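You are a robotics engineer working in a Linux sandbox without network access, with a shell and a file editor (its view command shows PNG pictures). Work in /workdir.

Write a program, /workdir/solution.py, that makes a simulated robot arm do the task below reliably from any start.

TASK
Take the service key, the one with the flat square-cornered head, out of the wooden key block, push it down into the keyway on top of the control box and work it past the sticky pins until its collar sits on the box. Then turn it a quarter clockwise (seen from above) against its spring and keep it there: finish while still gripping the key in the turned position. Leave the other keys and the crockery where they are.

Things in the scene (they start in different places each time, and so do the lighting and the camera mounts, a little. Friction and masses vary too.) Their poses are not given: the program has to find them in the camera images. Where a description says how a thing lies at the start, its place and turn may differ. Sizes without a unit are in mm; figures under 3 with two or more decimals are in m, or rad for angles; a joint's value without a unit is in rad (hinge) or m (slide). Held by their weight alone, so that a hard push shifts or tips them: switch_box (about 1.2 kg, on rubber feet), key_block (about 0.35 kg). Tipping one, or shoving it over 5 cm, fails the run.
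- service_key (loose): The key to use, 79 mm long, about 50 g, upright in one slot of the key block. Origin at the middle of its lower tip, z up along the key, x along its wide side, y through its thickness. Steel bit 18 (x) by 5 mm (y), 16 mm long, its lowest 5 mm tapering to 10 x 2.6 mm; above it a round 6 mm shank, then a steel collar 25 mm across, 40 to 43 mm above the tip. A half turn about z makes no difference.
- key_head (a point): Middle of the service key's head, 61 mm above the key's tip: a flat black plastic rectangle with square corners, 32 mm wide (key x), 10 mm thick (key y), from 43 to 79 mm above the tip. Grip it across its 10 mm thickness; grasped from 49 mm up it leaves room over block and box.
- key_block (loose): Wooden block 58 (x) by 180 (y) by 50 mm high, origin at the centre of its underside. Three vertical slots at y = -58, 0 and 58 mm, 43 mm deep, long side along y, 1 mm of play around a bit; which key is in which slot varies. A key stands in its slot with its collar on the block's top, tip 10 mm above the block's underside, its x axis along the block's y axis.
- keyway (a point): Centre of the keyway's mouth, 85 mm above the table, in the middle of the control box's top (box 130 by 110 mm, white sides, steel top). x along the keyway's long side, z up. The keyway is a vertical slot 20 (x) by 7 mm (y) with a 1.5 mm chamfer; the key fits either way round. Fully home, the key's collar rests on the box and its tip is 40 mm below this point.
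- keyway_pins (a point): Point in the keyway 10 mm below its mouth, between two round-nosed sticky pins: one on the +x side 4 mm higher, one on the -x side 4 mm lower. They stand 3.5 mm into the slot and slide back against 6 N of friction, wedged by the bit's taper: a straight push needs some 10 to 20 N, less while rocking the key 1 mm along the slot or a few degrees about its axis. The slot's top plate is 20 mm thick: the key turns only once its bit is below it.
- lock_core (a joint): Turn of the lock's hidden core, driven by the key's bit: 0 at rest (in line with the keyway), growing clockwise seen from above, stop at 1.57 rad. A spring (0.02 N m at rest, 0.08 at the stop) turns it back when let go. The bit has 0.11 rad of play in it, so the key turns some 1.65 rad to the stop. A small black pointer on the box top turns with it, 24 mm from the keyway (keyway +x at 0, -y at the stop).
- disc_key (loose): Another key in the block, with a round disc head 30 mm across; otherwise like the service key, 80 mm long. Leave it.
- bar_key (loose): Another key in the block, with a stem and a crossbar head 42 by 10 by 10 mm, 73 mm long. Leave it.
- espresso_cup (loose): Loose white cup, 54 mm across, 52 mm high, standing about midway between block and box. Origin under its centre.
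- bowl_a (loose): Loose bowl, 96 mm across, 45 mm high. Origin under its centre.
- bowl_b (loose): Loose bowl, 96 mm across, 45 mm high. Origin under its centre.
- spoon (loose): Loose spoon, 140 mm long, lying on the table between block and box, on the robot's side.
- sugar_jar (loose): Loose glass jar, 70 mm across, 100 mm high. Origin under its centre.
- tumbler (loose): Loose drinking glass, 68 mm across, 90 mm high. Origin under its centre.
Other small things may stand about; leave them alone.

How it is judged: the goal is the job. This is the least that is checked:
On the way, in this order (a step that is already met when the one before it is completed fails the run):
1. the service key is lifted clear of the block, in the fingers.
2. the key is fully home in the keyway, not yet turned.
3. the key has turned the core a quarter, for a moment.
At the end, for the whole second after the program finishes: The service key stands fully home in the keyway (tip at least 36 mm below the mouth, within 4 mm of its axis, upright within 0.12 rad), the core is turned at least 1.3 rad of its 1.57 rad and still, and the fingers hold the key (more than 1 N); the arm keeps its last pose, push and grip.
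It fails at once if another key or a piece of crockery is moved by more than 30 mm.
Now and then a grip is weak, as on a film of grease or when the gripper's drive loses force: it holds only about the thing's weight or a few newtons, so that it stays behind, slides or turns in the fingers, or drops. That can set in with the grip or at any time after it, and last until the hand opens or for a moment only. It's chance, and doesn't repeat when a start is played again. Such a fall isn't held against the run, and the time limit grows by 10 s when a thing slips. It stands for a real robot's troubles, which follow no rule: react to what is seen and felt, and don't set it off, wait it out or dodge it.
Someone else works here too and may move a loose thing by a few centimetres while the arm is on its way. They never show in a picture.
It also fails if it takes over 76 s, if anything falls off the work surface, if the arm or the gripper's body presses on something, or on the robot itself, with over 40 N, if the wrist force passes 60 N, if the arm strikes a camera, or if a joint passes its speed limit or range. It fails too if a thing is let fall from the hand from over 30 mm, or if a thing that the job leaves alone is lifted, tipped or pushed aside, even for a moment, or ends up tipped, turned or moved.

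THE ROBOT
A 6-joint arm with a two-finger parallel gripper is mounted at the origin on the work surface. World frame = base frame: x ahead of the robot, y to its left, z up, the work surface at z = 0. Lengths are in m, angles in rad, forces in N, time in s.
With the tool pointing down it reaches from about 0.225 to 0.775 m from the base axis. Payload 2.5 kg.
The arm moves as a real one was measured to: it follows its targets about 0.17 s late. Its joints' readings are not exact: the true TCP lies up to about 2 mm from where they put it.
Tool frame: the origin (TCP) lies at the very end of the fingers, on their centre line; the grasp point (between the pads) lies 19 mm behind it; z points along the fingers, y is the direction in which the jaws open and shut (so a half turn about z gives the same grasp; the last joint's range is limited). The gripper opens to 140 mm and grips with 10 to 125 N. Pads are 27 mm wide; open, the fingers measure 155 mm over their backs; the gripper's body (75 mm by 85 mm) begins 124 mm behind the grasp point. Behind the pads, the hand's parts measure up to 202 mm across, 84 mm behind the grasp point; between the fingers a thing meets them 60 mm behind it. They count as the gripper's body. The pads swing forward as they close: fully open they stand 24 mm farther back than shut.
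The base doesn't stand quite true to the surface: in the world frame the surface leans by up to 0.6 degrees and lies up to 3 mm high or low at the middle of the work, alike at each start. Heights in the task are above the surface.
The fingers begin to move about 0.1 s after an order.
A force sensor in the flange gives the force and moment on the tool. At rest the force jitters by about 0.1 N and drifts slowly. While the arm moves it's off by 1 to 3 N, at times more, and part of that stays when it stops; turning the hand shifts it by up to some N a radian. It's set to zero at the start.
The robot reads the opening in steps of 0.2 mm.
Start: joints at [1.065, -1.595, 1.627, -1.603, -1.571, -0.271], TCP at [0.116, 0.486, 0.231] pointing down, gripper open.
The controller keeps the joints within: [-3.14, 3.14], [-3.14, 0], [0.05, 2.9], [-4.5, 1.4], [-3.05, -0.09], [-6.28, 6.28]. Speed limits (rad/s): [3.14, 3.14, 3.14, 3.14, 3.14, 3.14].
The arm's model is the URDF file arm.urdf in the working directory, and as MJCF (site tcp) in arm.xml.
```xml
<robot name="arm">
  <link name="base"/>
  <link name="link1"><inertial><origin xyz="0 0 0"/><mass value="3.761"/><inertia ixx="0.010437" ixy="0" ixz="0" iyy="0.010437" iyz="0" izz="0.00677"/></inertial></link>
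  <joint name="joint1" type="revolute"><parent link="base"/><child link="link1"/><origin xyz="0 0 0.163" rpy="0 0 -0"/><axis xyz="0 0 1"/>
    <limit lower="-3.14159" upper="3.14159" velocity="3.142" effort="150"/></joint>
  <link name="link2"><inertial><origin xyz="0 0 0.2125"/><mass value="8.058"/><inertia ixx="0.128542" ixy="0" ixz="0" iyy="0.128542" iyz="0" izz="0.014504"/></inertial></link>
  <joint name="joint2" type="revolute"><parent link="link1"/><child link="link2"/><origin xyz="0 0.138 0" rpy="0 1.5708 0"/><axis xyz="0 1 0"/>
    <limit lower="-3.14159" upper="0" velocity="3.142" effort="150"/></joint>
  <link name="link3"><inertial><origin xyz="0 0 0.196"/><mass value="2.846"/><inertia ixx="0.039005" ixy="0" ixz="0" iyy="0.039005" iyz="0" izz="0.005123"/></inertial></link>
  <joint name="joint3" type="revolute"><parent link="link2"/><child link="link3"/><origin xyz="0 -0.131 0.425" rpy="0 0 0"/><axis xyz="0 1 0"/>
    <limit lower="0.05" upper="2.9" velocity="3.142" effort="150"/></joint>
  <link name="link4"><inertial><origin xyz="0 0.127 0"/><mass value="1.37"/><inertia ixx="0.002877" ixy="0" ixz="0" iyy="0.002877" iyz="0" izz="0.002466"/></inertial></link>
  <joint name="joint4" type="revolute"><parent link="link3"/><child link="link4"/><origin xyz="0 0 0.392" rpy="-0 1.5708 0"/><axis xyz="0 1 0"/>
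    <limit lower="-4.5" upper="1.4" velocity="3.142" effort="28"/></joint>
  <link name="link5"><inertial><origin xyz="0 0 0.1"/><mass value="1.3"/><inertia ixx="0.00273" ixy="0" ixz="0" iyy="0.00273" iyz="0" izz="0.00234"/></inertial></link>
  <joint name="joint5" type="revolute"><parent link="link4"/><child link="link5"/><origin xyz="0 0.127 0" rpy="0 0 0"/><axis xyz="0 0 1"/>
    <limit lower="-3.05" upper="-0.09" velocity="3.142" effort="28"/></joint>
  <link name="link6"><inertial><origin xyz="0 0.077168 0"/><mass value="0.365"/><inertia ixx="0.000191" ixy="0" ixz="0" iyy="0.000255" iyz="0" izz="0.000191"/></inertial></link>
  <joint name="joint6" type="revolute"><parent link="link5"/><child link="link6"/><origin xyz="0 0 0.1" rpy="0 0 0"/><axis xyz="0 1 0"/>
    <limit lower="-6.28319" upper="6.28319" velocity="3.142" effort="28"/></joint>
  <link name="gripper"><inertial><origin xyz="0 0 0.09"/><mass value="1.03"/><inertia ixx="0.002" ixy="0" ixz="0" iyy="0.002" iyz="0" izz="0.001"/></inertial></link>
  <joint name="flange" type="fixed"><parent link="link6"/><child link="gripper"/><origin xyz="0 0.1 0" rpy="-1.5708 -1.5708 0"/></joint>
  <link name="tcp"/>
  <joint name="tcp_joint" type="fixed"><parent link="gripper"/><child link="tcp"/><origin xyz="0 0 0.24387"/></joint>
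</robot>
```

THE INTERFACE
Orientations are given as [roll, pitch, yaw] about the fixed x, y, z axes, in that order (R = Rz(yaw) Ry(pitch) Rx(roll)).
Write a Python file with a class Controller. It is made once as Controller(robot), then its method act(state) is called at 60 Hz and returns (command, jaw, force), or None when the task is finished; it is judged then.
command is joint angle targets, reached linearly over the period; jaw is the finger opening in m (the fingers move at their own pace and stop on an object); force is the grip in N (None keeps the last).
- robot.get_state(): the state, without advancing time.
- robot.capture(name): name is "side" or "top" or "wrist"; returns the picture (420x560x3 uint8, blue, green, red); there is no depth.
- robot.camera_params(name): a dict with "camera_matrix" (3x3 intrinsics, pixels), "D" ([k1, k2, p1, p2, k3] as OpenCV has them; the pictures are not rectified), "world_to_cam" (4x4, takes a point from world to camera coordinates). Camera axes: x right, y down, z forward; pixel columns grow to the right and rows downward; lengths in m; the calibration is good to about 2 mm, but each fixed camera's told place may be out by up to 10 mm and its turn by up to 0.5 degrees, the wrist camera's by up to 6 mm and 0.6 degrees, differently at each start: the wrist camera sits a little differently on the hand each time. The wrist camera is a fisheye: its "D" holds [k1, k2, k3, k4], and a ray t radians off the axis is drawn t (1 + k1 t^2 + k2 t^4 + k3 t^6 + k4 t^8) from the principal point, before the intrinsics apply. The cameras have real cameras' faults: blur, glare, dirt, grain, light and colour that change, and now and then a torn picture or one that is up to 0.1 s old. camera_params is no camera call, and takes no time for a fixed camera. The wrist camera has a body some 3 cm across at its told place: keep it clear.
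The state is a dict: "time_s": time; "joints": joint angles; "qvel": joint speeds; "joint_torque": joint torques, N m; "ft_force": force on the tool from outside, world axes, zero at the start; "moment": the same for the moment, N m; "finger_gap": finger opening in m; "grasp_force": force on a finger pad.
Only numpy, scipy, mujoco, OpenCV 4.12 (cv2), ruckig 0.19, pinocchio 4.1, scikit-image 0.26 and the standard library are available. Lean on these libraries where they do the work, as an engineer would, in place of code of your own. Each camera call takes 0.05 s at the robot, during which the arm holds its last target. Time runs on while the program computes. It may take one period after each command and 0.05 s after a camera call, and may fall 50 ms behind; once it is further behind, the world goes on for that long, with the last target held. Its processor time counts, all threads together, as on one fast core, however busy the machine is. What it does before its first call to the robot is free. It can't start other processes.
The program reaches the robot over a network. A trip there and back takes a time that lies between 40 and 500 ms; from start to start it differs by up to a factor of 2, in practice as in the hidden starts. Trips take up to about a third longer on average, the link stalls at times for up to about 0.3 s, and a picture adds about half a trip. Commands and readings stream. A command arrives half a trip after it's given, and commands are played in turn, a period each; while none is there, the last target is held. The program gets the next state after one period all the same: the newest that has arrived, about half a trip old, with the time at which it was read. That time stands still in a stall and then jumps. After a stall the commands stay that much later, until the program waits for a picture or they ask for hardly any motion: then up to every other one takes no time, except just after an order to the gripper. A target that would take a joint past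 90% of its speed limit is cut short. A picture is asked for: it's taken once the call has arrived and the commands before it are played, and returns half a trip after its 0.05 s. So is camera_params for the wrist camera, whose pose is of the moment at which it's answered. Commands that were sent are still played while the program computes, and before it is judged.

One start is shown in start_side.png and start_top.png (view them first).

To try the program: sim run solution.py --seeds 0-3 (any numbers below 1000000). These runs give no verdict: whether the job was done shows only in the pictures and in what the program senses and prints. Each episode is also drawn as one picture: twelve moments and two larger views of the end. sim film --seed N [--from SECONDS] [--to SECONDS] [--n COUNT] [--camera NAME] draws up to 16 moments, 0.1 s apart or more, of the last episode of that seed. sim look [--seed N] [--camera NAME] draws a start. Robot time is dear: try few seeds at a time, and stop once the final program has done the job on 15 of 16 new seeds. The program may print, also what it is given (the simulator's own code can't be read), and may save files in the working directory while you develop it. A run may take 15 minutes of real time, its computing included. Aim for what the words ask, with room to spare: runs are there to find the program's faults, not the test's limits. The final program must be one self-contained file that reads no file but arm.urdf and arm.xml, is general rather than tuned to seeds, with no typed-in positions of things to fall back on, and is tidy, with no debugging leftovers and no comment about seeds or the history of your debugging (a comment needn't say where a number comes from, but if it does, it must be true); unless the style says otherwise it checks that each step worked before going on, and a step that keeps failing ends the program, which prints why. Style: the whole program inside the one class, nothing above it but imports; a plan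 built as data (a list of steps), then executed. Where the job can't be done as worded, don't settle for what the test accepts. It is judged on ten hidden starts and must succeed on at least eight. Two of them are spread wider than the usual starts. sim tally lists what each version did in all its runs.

```bash
cd /workdir; ls -la; cat arm.xml; sim --help; nproc
```

View /workdir/start_side.png

View /workdir/start_top.png

```text
total 576
drwxr-xr-x  3 agent agent   4096 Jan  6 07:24 .
drwxr-xr-x 23 root  root    4096 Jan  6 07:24 ..
-rw-r--r--  1 agent agent   2854 Jan  1  1970 arm.urdf
-rw-r--r--  1 agent agent   1910 Jan  1  1970 arm.xml
drwxr-xr-x  2 agent agent   4096 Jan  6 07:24 pics
-rw-r--r--  1 agent agent 306076 Jan  1  1970 start_side.png
-rw-r--r--  1 agent agent 260083 Jan  1  1970 start_top.png
<mujoco model="arm">
  <compiler angle="radian" eulerseq="XYZ"/>
  <worldbody>
    <body name="link1" pos="0 0 0.163" euler="0 0 -0">
      <joint name="joint1" axis="0 0 1" range="-3.14159 3.14159" armature="2.92"/>
      <inertial pos="0 0 0" mass="3.761" fullinertia="0.010437 0.010437 0.00677 0 0 0"/>
      <body name="link2" pos="0 0.138 0" euler="0 1.5708 0">
        <joint name="joint2" axis="0 1 0" range="-3.14159 0" armature="2.93"/>
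        <inertial pos="0 0 0.2125" mass="8.058" fullinertia="0.128542 0.128542 0.014504 0 0 0"/>
        <body name="link3" pos="0 -0.131 0.425" euler="0 0 0">
          <joint name="joint3" axis="0 1 0" range="0.05 2.9" armature="2.59"/>
          <inertial pos="0 0 0.196" mass="2.846" fullinertia="0.039005 0.039005 0.005123 0 0 0"/>
          <body name="link4" pos="0 0 0.392" euler="-0 1.5708 0">
            <joint name="joint4" axis="0 1 0" range="-4.5 1.4" armature="0.304"/>
            <inertial pos="0 0.127 0" mass="1.37" fullinertia="0.002877 0.002877 0.002466 0 0 0"/>
            <body name="link5" pos="0 0.127 0" euler="0 0 0">
              <joint name="joint5" axis="0 0 1" range="-3.05 -0.09" armature="0.299"/>
              <inertial pos="0 0 0.1" mass="1.3" fullinertia="0.00273 0.00273 0.00234 0 0 0"/>
              <body name="link6" pos="0 0 0.1" euler="0 0 0">
                <joint name="joint6" axis="0 1 0" range="-6.28319 6.28319" armature="0.292"/>
                <inertial pos="0 0.077168 0" mass="0.365" fullinertia="0.000191 0.000255 0.000191 0 0 0"/>
                <body name="gripper" pos="0 0.1 0" euler="-1.5708 -1.5708 0">
                  <inertial pos="0 0 0.090" mass="1.03" diaginertia="0.002 0.002 0.001"/>
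                  <site name="tcp" pos="0 0 0.24387"/>
                </body>
              </body>
            </body>
          </body>
        </body>
      </body>
    </body>
  </worldbody>
</mujoco>usage: sim [-h] {run,look,film,tally} ...

positional arguments:
  {run,look,film,tally}

options:
  -h, --help            show this help message and exit
4
```

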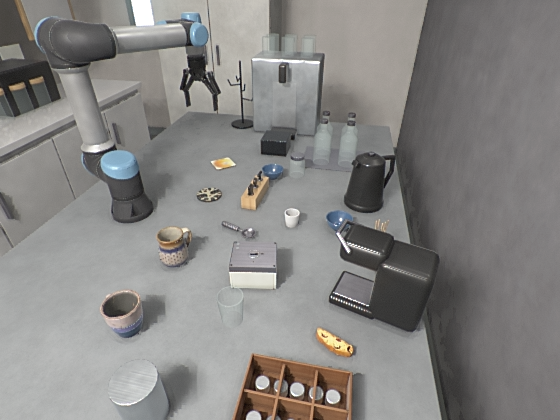

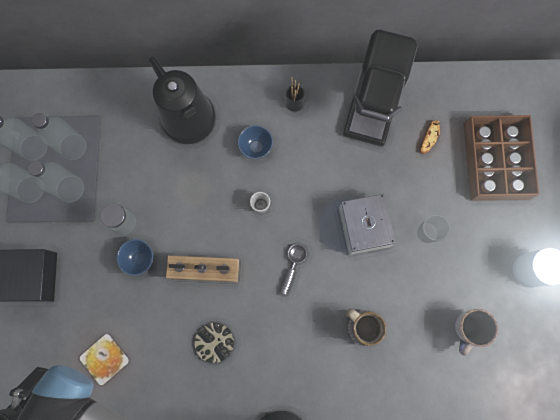

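```bash
cd /workdir; for c in run look film tally; do sim $c --help; done; ls pics; python3 -c "import sys;print(sys.version)"; python3 -c "import matplotlib; print('mpl')"; sim tally
```

```bash
cd /workdir; time sim look --seed 1; sim look --seed 1 --camera wrist; ls pics
```

```text
usage: sim run [-h] [--seeds SEEDS] [--film] program

positional arguments:
  program

options:
  -h, --help     show this help message and exit
  --seeds SEEDS
  --film
usage: sim look [-h] [--seed SEED] [--camera CAMERA]

options:
  -h, --help       show this help message and exit
  --seed SEED
  --camera CAMERA
usage: sim film [-h] [--seed SEED] [--from START] [--to STOP] [--n N]
                [--camera CAMERA]

options:
  -h, --help       show this help message and exit
  --seed SEED
  --from START
  --to STOP
  --n N
  --camera CAMERA
usage: sim tally [-h] [program]

positional arguments:
  program

options:
  -h, --help  show this help message and exit
3.13.15 (main, Aug  5 2026, 12:25:43) [GCC 15.3.0]
no runs yet
Traceback (most recent call last):
  File "<string>", line 1, in <module>
    import matplotlib; print('mpl')
    ^^^^^^^^^^^^^^^^^
ModuleNotFoundError: No module named 'matplotlib'
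```

```text
picture: /workdir/pics/look_1.png
picture: /workdir/pics/look_2.png
look_1.png
look_2.png

real	0m8.939s
user	0m0.076s
sys	0m0.012s
```

View /workdir/pics/look_1.png

View /workdir/pics/look_2.png

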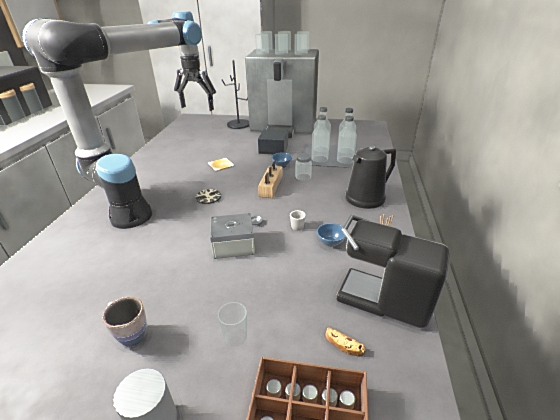

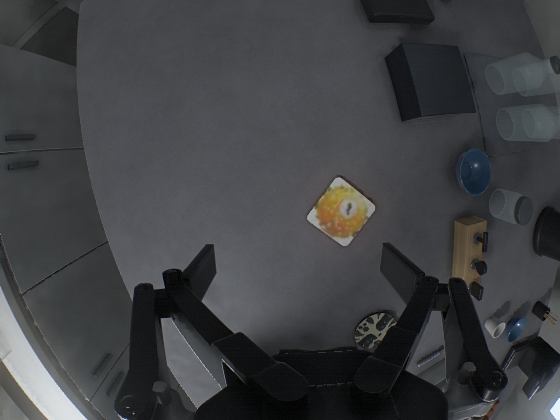

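```bash
cd /workdir; mkdir -p data; cat > survey.py <<'E'
import numpy as np, pickle, time, glob
class Controller:
    def __init__(s, robot):
        s.r=robot
    def act(s, st):
        d={'st':st}
        for n in ('top','side','wrist'):
            t=s.r.get_state()['time_s']
            d[n]=s.r.capture(n); d[n+'_p']=s.r.camera_params(n)
            print(n, s.r.get_state()['time_s']-t)
        i=len(glob.glob('data/s_*.pkl'))
        pickle.dump(d,open(f'data/s_{time.time():.3f}.pkl','wb'))
        if i==0: print(st, d['top_p'],d['side_p'],d['wrist_p'])
        return None
E
time sim run survey.py --seeds 0-7; ls data
```

```text
seed 0: ran (2.43 s)
  peaks (forces smoothed over 0.04 s; joint_speed as a share of its limit): {'wrist_N': 0.02, 'joint_speed': 0.0}
  printed:
    top 0.2333
    side 0.31670000000000004
    wrist 0.5
seed 1: ran (2.38 s)
  peaks (forces smoothed over 0.04 s; joint_speed as a share of its limit): {'wrist_N': 0.02, 'joint_speed': 0.0}
  printed:
    top 0.2167
    side 0.3083
    wrist 0.475
    {'time_s': 0.0, 'joints': array([ 1.0647  , -1.594488,  1.6272  , -1.603512, -1.5708  , -0.271284]), 'qvel': array([-5.25200984e-04,  4.26817514e-05, -8.17197369e-04, -2.96035536e-05,
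            1.19900145e-03,  8.69527025e-04]), 'joint_torque': array([-7.32701420e-02, -2.27628190e+01, -2.37021022e+01, -2.65179818e+00,
           -3.36893796e-03,  1.25541754e-02]), 'ft_force': array([0., 0., 0.]), 'moment': array([0.00454761, 0.00303157, 0.00171359]), 'grasp_force': 0.0, 'finger_gap': 0.14004} {'camera_matrix': array([[534.53166667,   0.        , 277.62166667],
           [  0.        , 534.38      , 211.76333333],
           [  0.        ,   0.        ,   1.        ]]), 'D': array([0., 0., 0., 0., 0.]), 'world_to_cam': array([[-0.03798922, -0.99916136, -0.01527757,  0.02471755],
           [-0.97975552,  0.04024998, -0.1961098 ,  0.55729356],
           [ 0.19656025,  0.00751823, -0.98046292,  1.35724045],
           [ 0.        ,  0.        ,  0.        ,  1.        ]])} {'camera_matrix': array([[344.40875,   0.     , 277.54   ],
           [  0.     , 343.95375, 210.83   ],
           [  0.     ,   0.     ,   1.     ]]), 'D': array([-0.04968,  0.05976, -0.0006 ,  0.00123, -0.02101]), 'world_to_cam': array([[ 0.98552014,  0.16726413, -0.02779863, -0.55032822],
           [ 0.07154488, -0.55884968, -0.82617696,  0.01683363],
           [-0.15372502,  0.81222518, -0.56272451,  1.27696491],
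           [ 0.        ,  0.        ,  0.        ,  1.        ]])} {'camera_matrix': array([[262.4125,   0.    , 282.23  ],
           [  0.    , 262.465 , 219.7445],
           [  0.    ,   0.    ,   1.    ]]), 'D': array([-2.25e-02,  9.90e-04, -1.69e-03, -3.00e-05]), 'world_to_cam': array([[ 9.72716229e-01, -2.31997658e-01,  4.74461093e-04,
             1.69572627e-02],
           [-2.25637790e-01, -9.45571125e-01,  2.34484188e-01,
             4.55617736e-01],
           [-5.39511459e-02, -2.28193632e-01, -9.72119818e-01,
             5.78456859e-01],
           [ 0.00000000e+00,  0.00000000e+00,  0.00000000e+00,
             1.00000000e+00]])}
seed 2: ran (2.02 s)
  peaks (forces smoothed over 0.04 s; joint_speed as a share of its limit): {'wrist_N': 0.02, 'joint_speed': 0.0}
  printed:
    top 0.15
    side 0.2083
    wrist 0.30839999999999995
seed 3: ran (2.23 s)
  peaks (forces smoothed over 0.04 s; joint_speed as a share of its limit): {'wrist_N': 0.02, 'joint_speed': 0.0}
  printed:
    top 0.1917
    side 0.2583
    wrist 0.40829999999999994
seed 4: ran (2.11 s)
  peaks (forces smoothed over 0.04 s; joint_speed as a share of its limit): {'wrist_N': 0.02, 'joint_speed': 0.0}
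  printed:
    top 0.175
    side 0.22500000000000003
    wrist 0.35
seed 5: ran (2.39 s)
  peaks (forces smoothed over 0.04 s; joint_speed as a share of its limit): {'wrist_N': 0.02, 'joint_speed': 0.0}
  printed:
    top 0.225
    side 0.30000000000000004
    wrist 0.48329999999999995
seed 6: ran (2.23 s)
  peaks (forces smoothed over 0.04 s; joint_speed as a share of its limit): {'wrist_N': 0.02, 'joint_speed': 0.0}
  printed:
    top 0.1917
    side 0.2583
    wrist 0.40829999999999994
seed 7: ran (2.45 s)
  peaks (forces smoothed over 0.04 s; joint_speed as a share of its limit): {'wrist_N': 0.02, 'joint_speed': 0.0}
  printed:
    top 0.2333
    side 0.325
    wrist 0.5
8 run
s_1799220333.245.pkl
s_1799220333.996.pkl
s_1799220334.310.pkl
s_1799220335.525.pkl
s_1799220350.758.pkl
s_1799220352.652.pkl
s_1799220352.679.pkl
s_1799220356.050.pkl

real	0m38.358s
user	0m0.049s
sys	0m0.020s
```

```bash
cd /workdir; cat > v.py <<'E'
import pickle,glob,cv2,numpy as np, mujoco
fs=sorted(glob.glob('data/s_*.pkl'))
D=[pickle.load(open(f,'rb')) for f in fs]
for n in ('top','wrist'):
    im=np.vstack([np.hstack([d[n] for d in D[i:i+3]]+[np.zeros((420,560,3),np.uint8)]*(3-len(D[i:i+3]))) for i in (0,3,6)])
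    cv2.imwrite(f'm_{n}.png',im)
m=mujoco.MjModel.from_xml_path('arm.xml');dd=mujoco.MjData(m)
np.set_printoptions(precision=4,suppress=True)
for d in D:
    dd.qpos[:]=d['st']['joints'];mujoco.mj_kinematics(m,dd)
    T=np.eye(4);T[:3,:3]=dd.site_xmat[0].reshape(3,3);T[:3,3]=dd.site_xpos[0]
    X=np.linalg.inv(T)@np.linalg.inv(d['wrist_p']['world_to_cam'])
    print(X[:3].ravel(), np.linalg.inv(d['top_p']['world_to_cam'])[:3,3], np.linalg.inv(d['side_p']['world_to_cam'])[:3,3])
print(T)
E
python3 v.py
```

View /workdir/m_top.png

```text
[ 0.0007 -0.9721 -0.2345  0.0785  1.      0.0005  0.0006 -0.0176 -0.0005
 -0.2345  0.9721 -0.2243] [ 0.2802 -0.0079  1.4404] [ 0.7375 -0.9357  0.7172]
[ 0.0007 -0.9721 -0.2345  0.0785  1.      0.0005  0.0006 -0.0175 -0.0005
 -0.2345  0.9721 -0.2243] [ 0.3077 -0.0095  1.4501] [ 0.7172 -0.9219  0.705 ]
[ 0.0007 -0.9721 -0.2345  0.0785  1.      0.0005  0.0006 -0.0175 -0.0005
 -0.2345  0.9721 -0.2243] [0.2951 0.0071 1.4502] [ 0.7349 -0.9294  0.7397]
[ 0.0006 -0.9721 -0.2344  0.0785  1.      0.0005  0.0006 -0.0176 -0.0005
 -0.2344  0.9721 -0.2243] [ 0.3026 -0.02    1.4224] [ 0.7377 -0.9496  0.7022]
[ 0.0006 -0.9721 -0.2344  0.0785  1.      0.0005  0.0006 -0.0175 -0.0005
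 -0.2344  0.9721 -0.2243] [ 0.2821 -0.0216  1.442 ] [ 0.753  -0.9643  0.7317]
[ 0.0006 -0.9721 -0.2345  0.0785  1.      0.0005  0.0006 -0.0175 -0.0005
 -0.2345  0.9721 -0.2243] [0.2922 0.0026 1.4309] [ 0.7183 -0.9395  0.7249]
[ 0.0007 -0.9721 -0.2345  0.0785  1.      0.0006  0.0006 -0.0176 -0.0004
 -0.2345  0.9721 -0.2243] [ 0.3176 -0.0224  1.436 ] [ 0.7363 -0.9453  0.7187]
[ 0.0007 -0.9721 -0.2345  0.0785  1.      0.0005  0.0006 -0.0176 -0.0005
 -0.2345  0.9721 -0.2243] [ 0.2759 -0.0194  1.4254] [ 0.7184 -0.9517  0.7252]
[[ 0.2326  0.9726  0.      0.1163]
 [ 0.9726 -0.2326  0.      0.4863]
 [ 0.      0.     -1.      0.2312]
 [ 0.      0.      0.      1.    ]]
```

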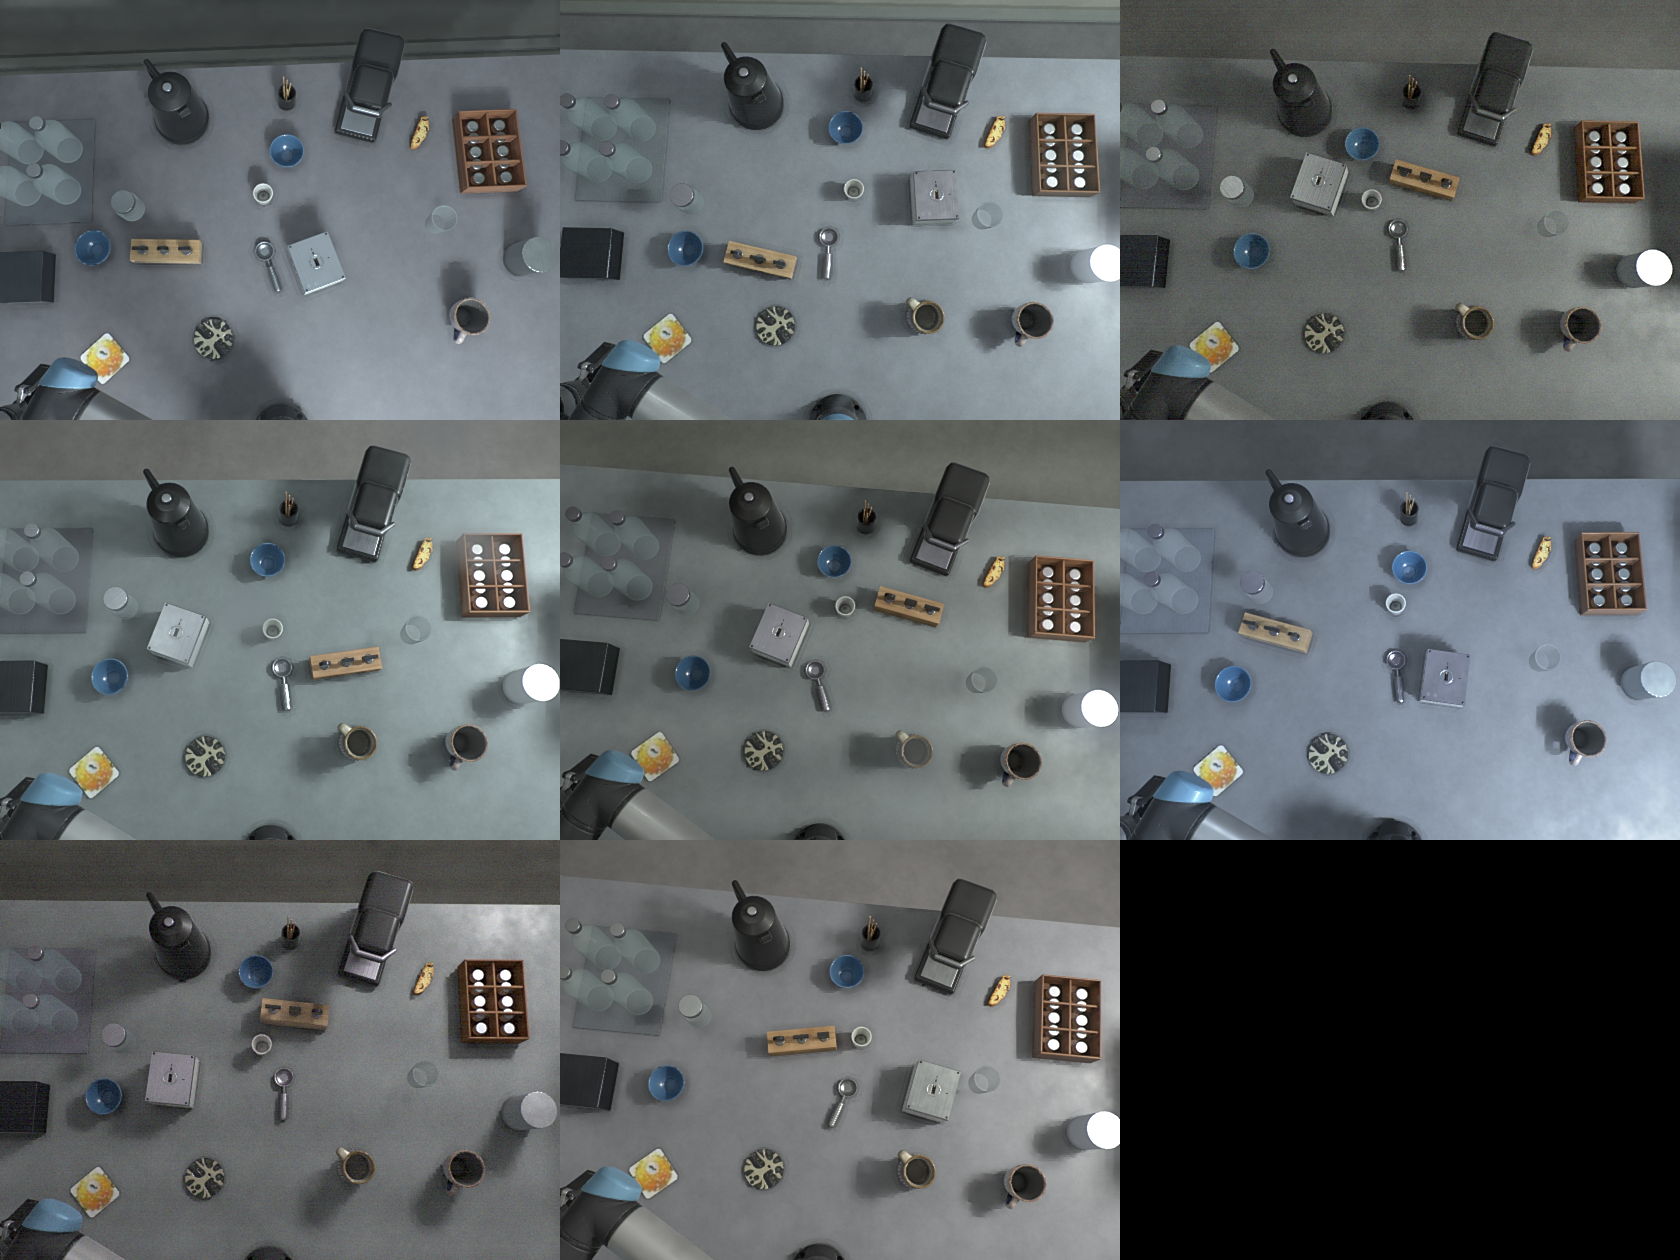

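```bash
cd /workdir; cat > v2.py <<'E'
import pickle,glob,cv2,numpy as np
fs=sorted(glob.glob('data/s_*.pkl'))
D=[pickle.load(open(f,'rb')) for f in fs]
box=[(317,262),(375,197),(199,184),(178,214),(220,215),(326,257),(172,239),(371,251)]
blk=[(166,251),(200,259),(304,180),(346,243),(349,186),(156,213),(294,174),(241,200)]
def cr(d,c): return cv2.resize(d['top'][c[1]-50:c[1]+50,c[0]-50:c[0]+50],None,fx=4,fy=4,interpolation=cv2.INTER_CUBIC)
a=[cr(d,c) for d,c in zip(D,box)]+[cr(d,c) for d,c in zip(D,blk)]
cv2.imwrite('m.png',np.vstack([np.hstack(a[i:i+4]) for i in range(0,16,4)]))
E
python3 v2.py
```

View /workdir/m.png

View /workdir/m_wrist.png

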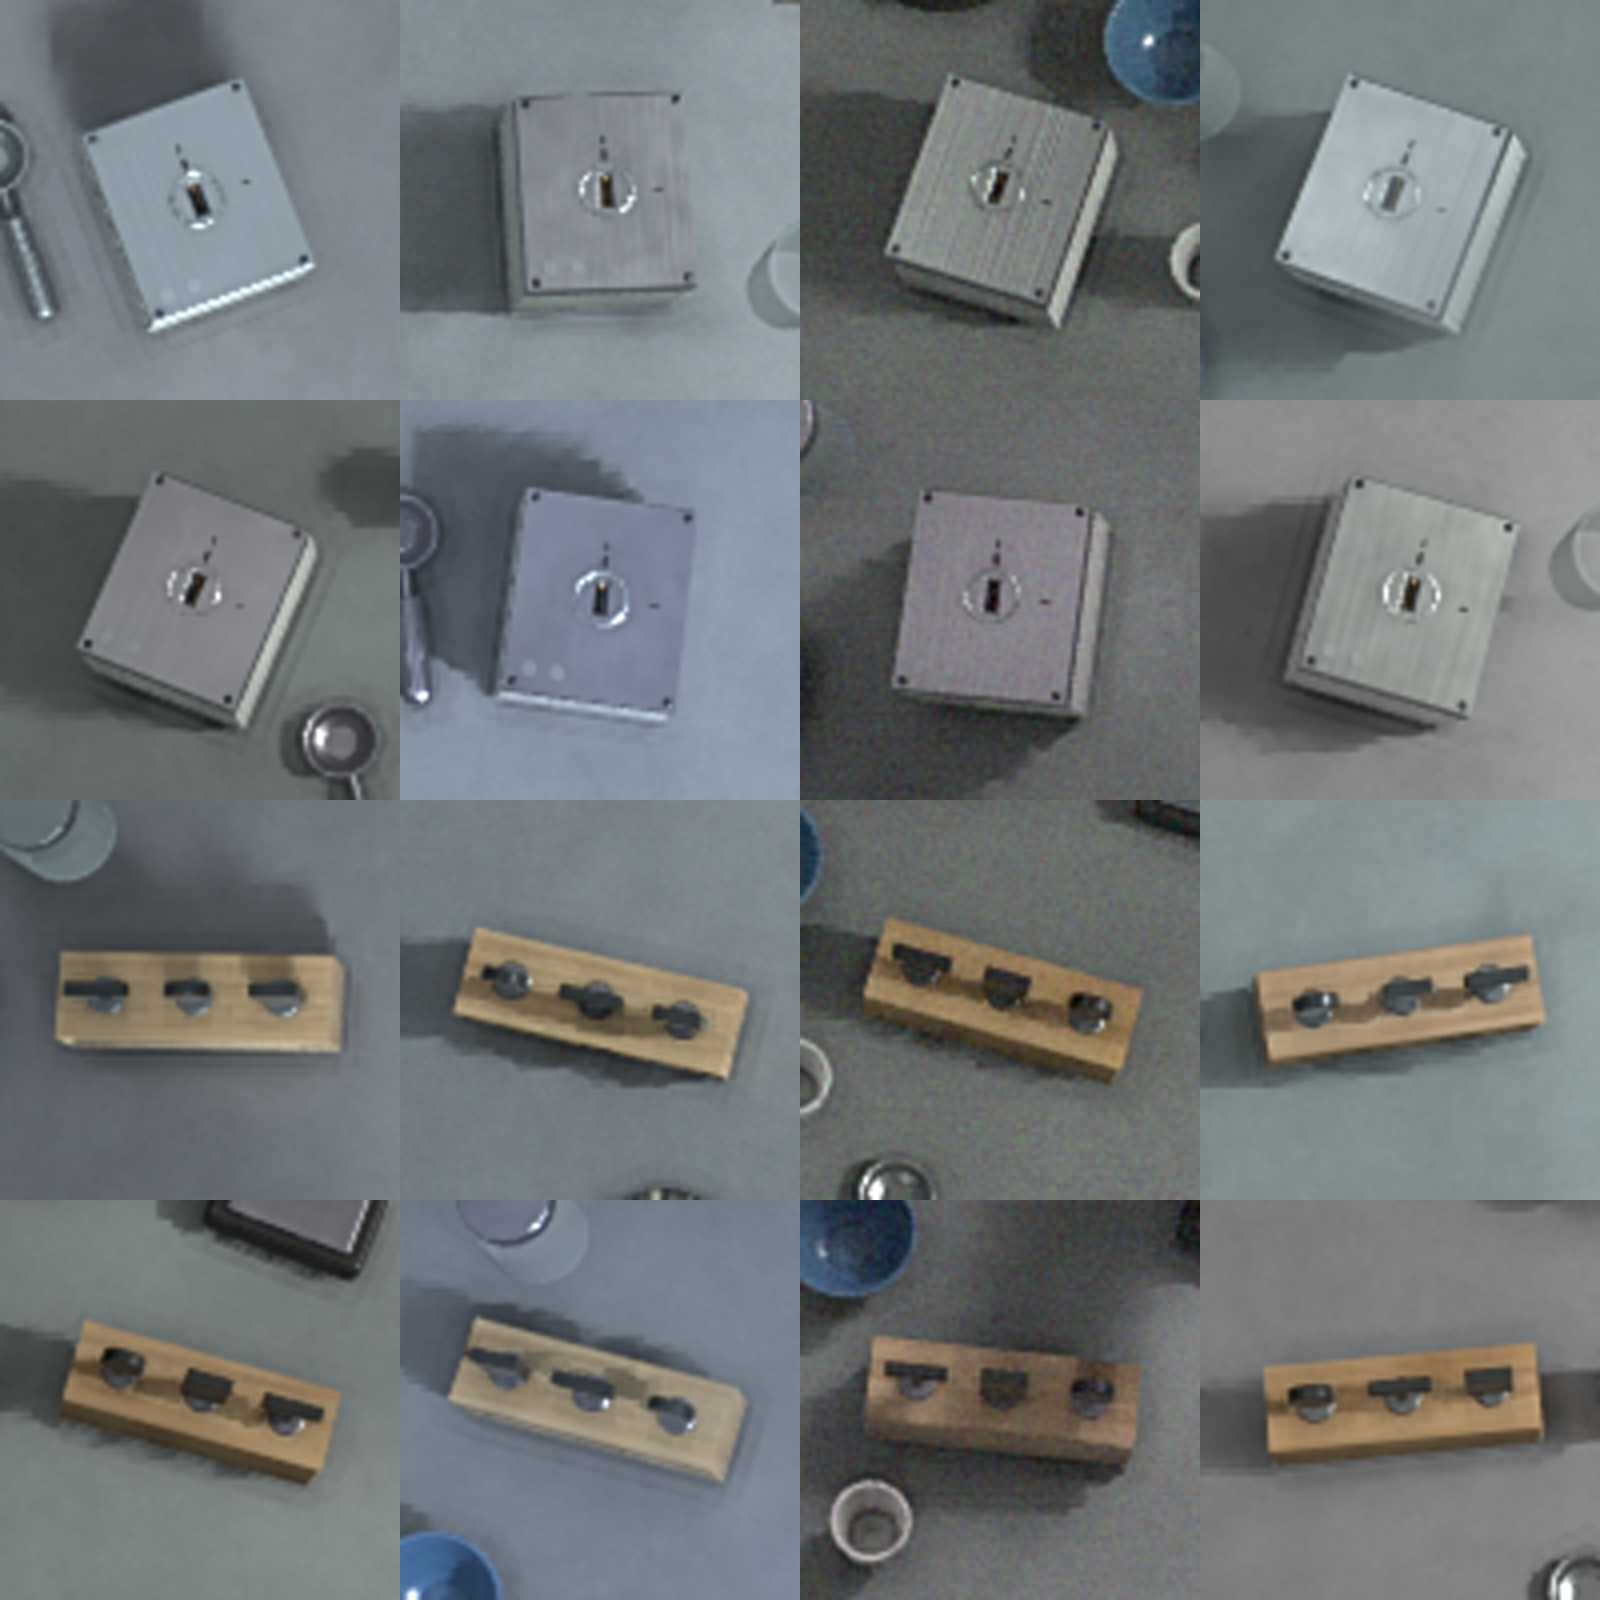

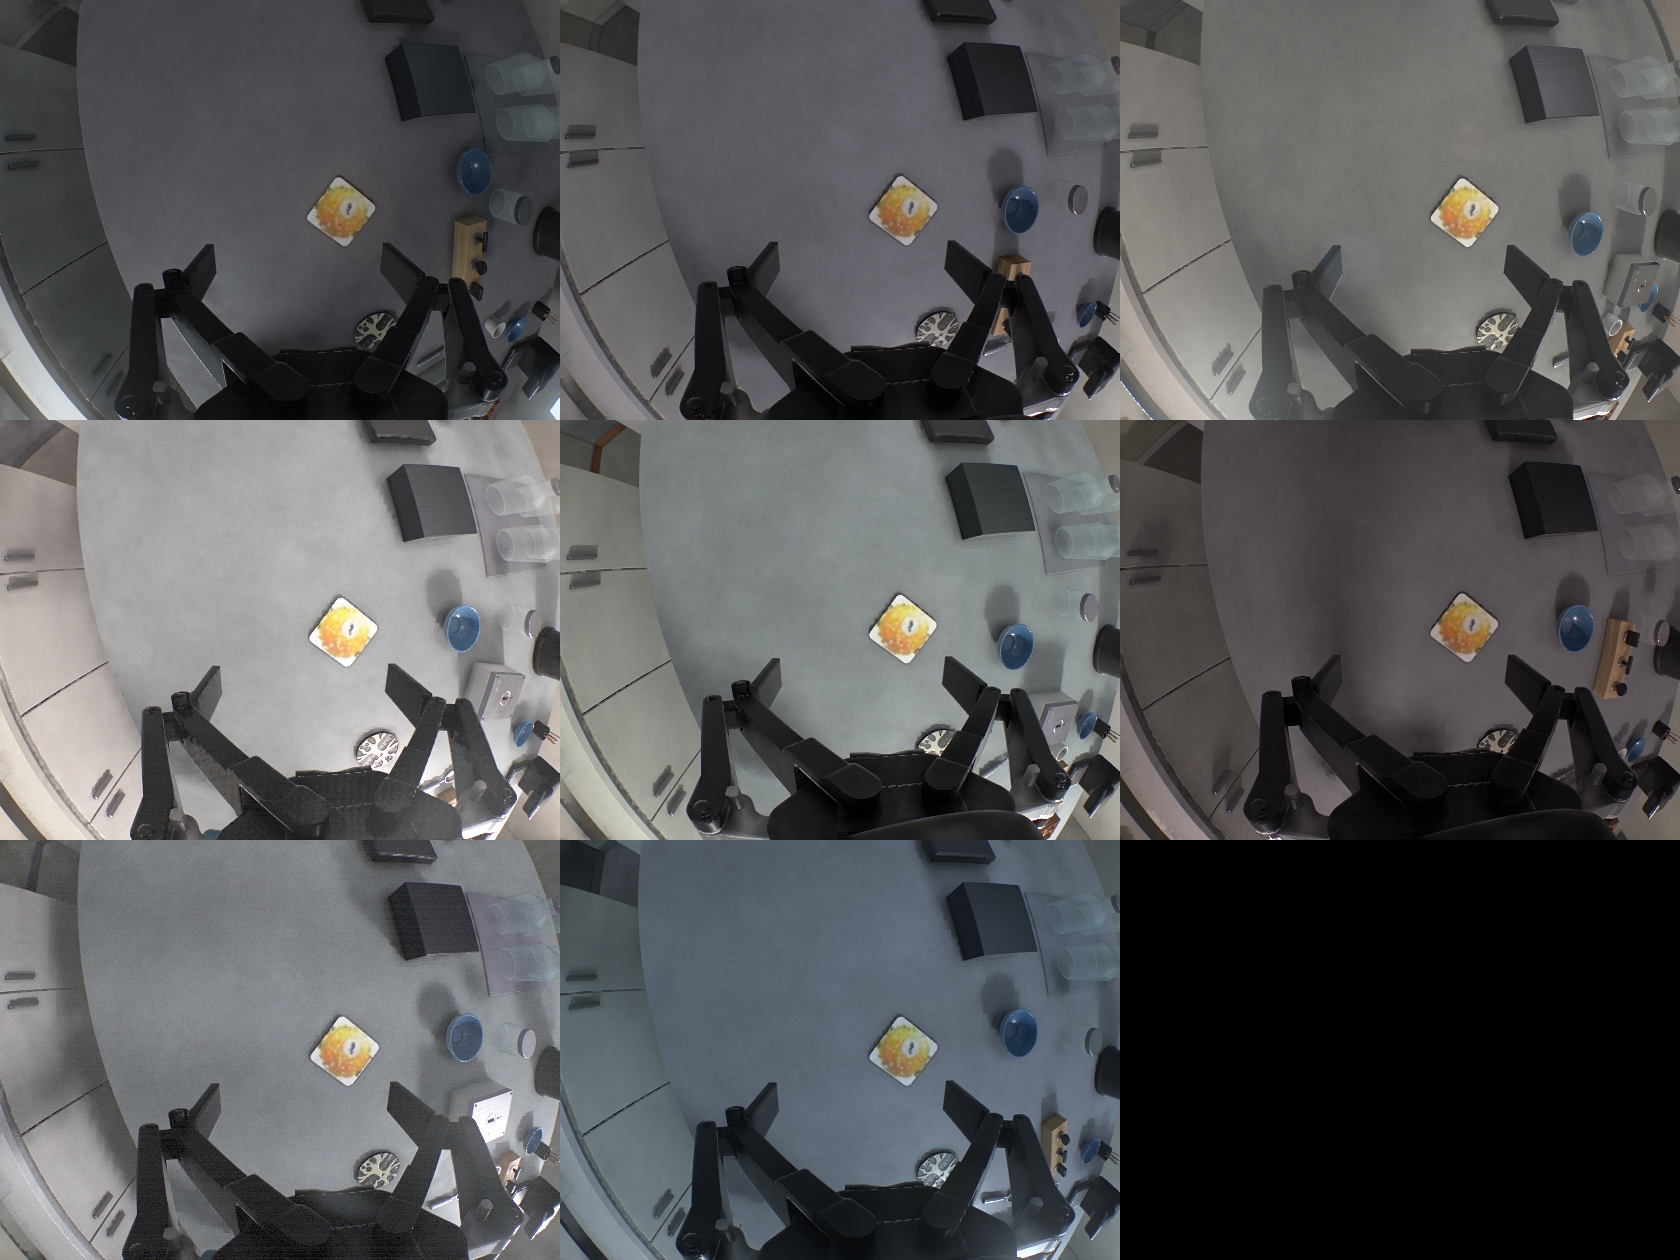

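```bash
cd /workdir; cat > coarse.py <<'E'
import pickle,glob,cv2,numpy as np,time
def project(cam,P):
    T=cam['world_to_cam'];p=P@T[:3,:3].T+T[:3,3]
    K=cam['camera_matrix']
    if len(cam['D'])==4:
        return cv2.fisheye.projectPoints(p.reshape(-1,1,3),np.zeros(3),np.zeros(3),K,cam['D'])[0].reshape(P.shape[:-1]+(2,))
    return (p[...,:2]/p[...,2:])*[K[0,0],K[1,1]]+K[:2,2]
def ortho(img,cam,z,c,half,res):
    xs=c[0]+np.arange(-half[0],half[0]+1e-9,res);ys=c[1]+np.arange(-half[1],half[1]+1e-9,res)
    X,Y=np.meshgrid(xs,ys);uv=project(cam,np.dstack([X,Y,X*0+z])).astype(np.float32)
    return cv2.remap(img,uv,None,cv2.INTER_LINEAR,borderMode=cv2.BORDER_REPLICATE),xs,ys
def wood(img):
    f=img.astype(np.float32)+8
    w=np.log(f[...,2]/f[...,0]); return w-np.median(w)
def grid(res,half,a):
    n=int(half/res);g=np.arange(-n,n+1)*res;X,Y=np.meshgrid(g,g)
    return X*np.cos(a)+Y*np.sin(a),-X*np.sin(a)+Y*np.cos(a)
def search(f,xs,ys,tmpl,angs,half):
    res=xs[1]-xs[0];best=(-9,);M=None
    for a in angs:
        t=tmpl(*grid(res,half,a)).astype(np.float32)
        s=cv2.filter2D(f,-1,t,borderType=cv2.BORDER_CONSTANT);_,m,_,l=cv2.minMaxLoc(s)
        M=s if M is None else np.maximum(M,s)
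        if m>best[0]: best=(m,xs[l[0]],ys[l[1]],a,l)
    cv2.circle(M,best[4],int(.05/res),0,-1)
    return best[:4],M.max()
def tb(u,v):
    d=np.maximum(abs(u)-.029,abs(v)-.09);i=d<0;o=(d>.008)&(d<.025)
    return i/i.sum()-1.5*o/o.sum()
def tx(u,v):
    g=lambda r2,s:np.exp(-r2/2/s**2)
    s=g((abs(u)-.059)**2+(abs(v)-.049)**2,.0025)
    k=g(np.maximum(abs(u)-.008,0)**2+v**2,.0025)
    e=(abs(u)<.05)&(abs(v)<.04)&(np.hypot(u,v)>.04)
    return .75*s/s.sum()+.25*k/k.sum()-1.0*e/e.sum()
if __name__=='__main__':
  for f in sorted(glob.glob('data/s_*.pkl')):
    d=pickle.load(open(f,'rb'));t=time.time()
    o,xs,ys=ortho(np.clip(wood(d['top'])/.35,0,1),d['top_p'],.05,(.5,0),(.33,.55),.004)
    b=search(o,xs,ys,tb,np.arange(-90,90,5)*np.pi/180,.13);t1=time.time()
    g=np.log(cv2.cvtColor(d['top'],cv2.COLOR_BGR2GRAY).astype(np.float32)+10)
    bh=np.clip(cv2.morphologyEx(cv2.GaussianBlur(g,(0,0),.6),cv2.MORPH_BLACKHAT,np.ones((5,5))),0,.25)/.25
    o,xs,ys=ortho(bh,d['top_p'],.085,(.5,0),(.33,.55),.002)
    x=search(o,xs,ys,tx,np.arange(-90,90,3)*np.pi/180,.09)
    print(np.round(b[0],3),round(b[1],2),np.round(x[0],3),round(x[1],2),round(t1-t,2),round(time.time()-t1,2))
E
python3 coarse.py
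```

```text
[ 0.77   0.466  0.302 -0.087] 0.68 [ 0.555  0.42  -0.09   0.314] 0.43 0.23 0.95
[ 0.823  0.414  0.206 -0.175] 0.54 [ 0.685  0.592 -0.252  0.052] 0.42 0.18 0.93
[ 0.784  0.662 -0.086 -0.262] 0.61 [ 0.495  0.648  0.194 -0.262] 0.46 0.18 0.94
[ 0.827  0.486 -0.194  0.175] 0.57 [ 0.462  0.564  0.24  -0.314] 0.43 0.18 0.9
[ 0.834  0.646 -0.182 -0.175] 0.61 [ 0.568  0.544  0.154 -0.314] 0.49 0.18 0.91
[ 0.801  0.562  0.306 -0.262] 0.61 [ 0.607  0.432 -0.134 -0.157] 0.42 0.19 0.97
[ 0.72   0.674 -0.066 -0.087] 0.6 [ 0.534  0.492  0.252 -0.105] 0.45 0.18 0.91
[0.818 0.582 0.106 0.175] 0.58 [ 0.543  0.484 -0.244 -0.209] 0.45 0.17 0.91
```

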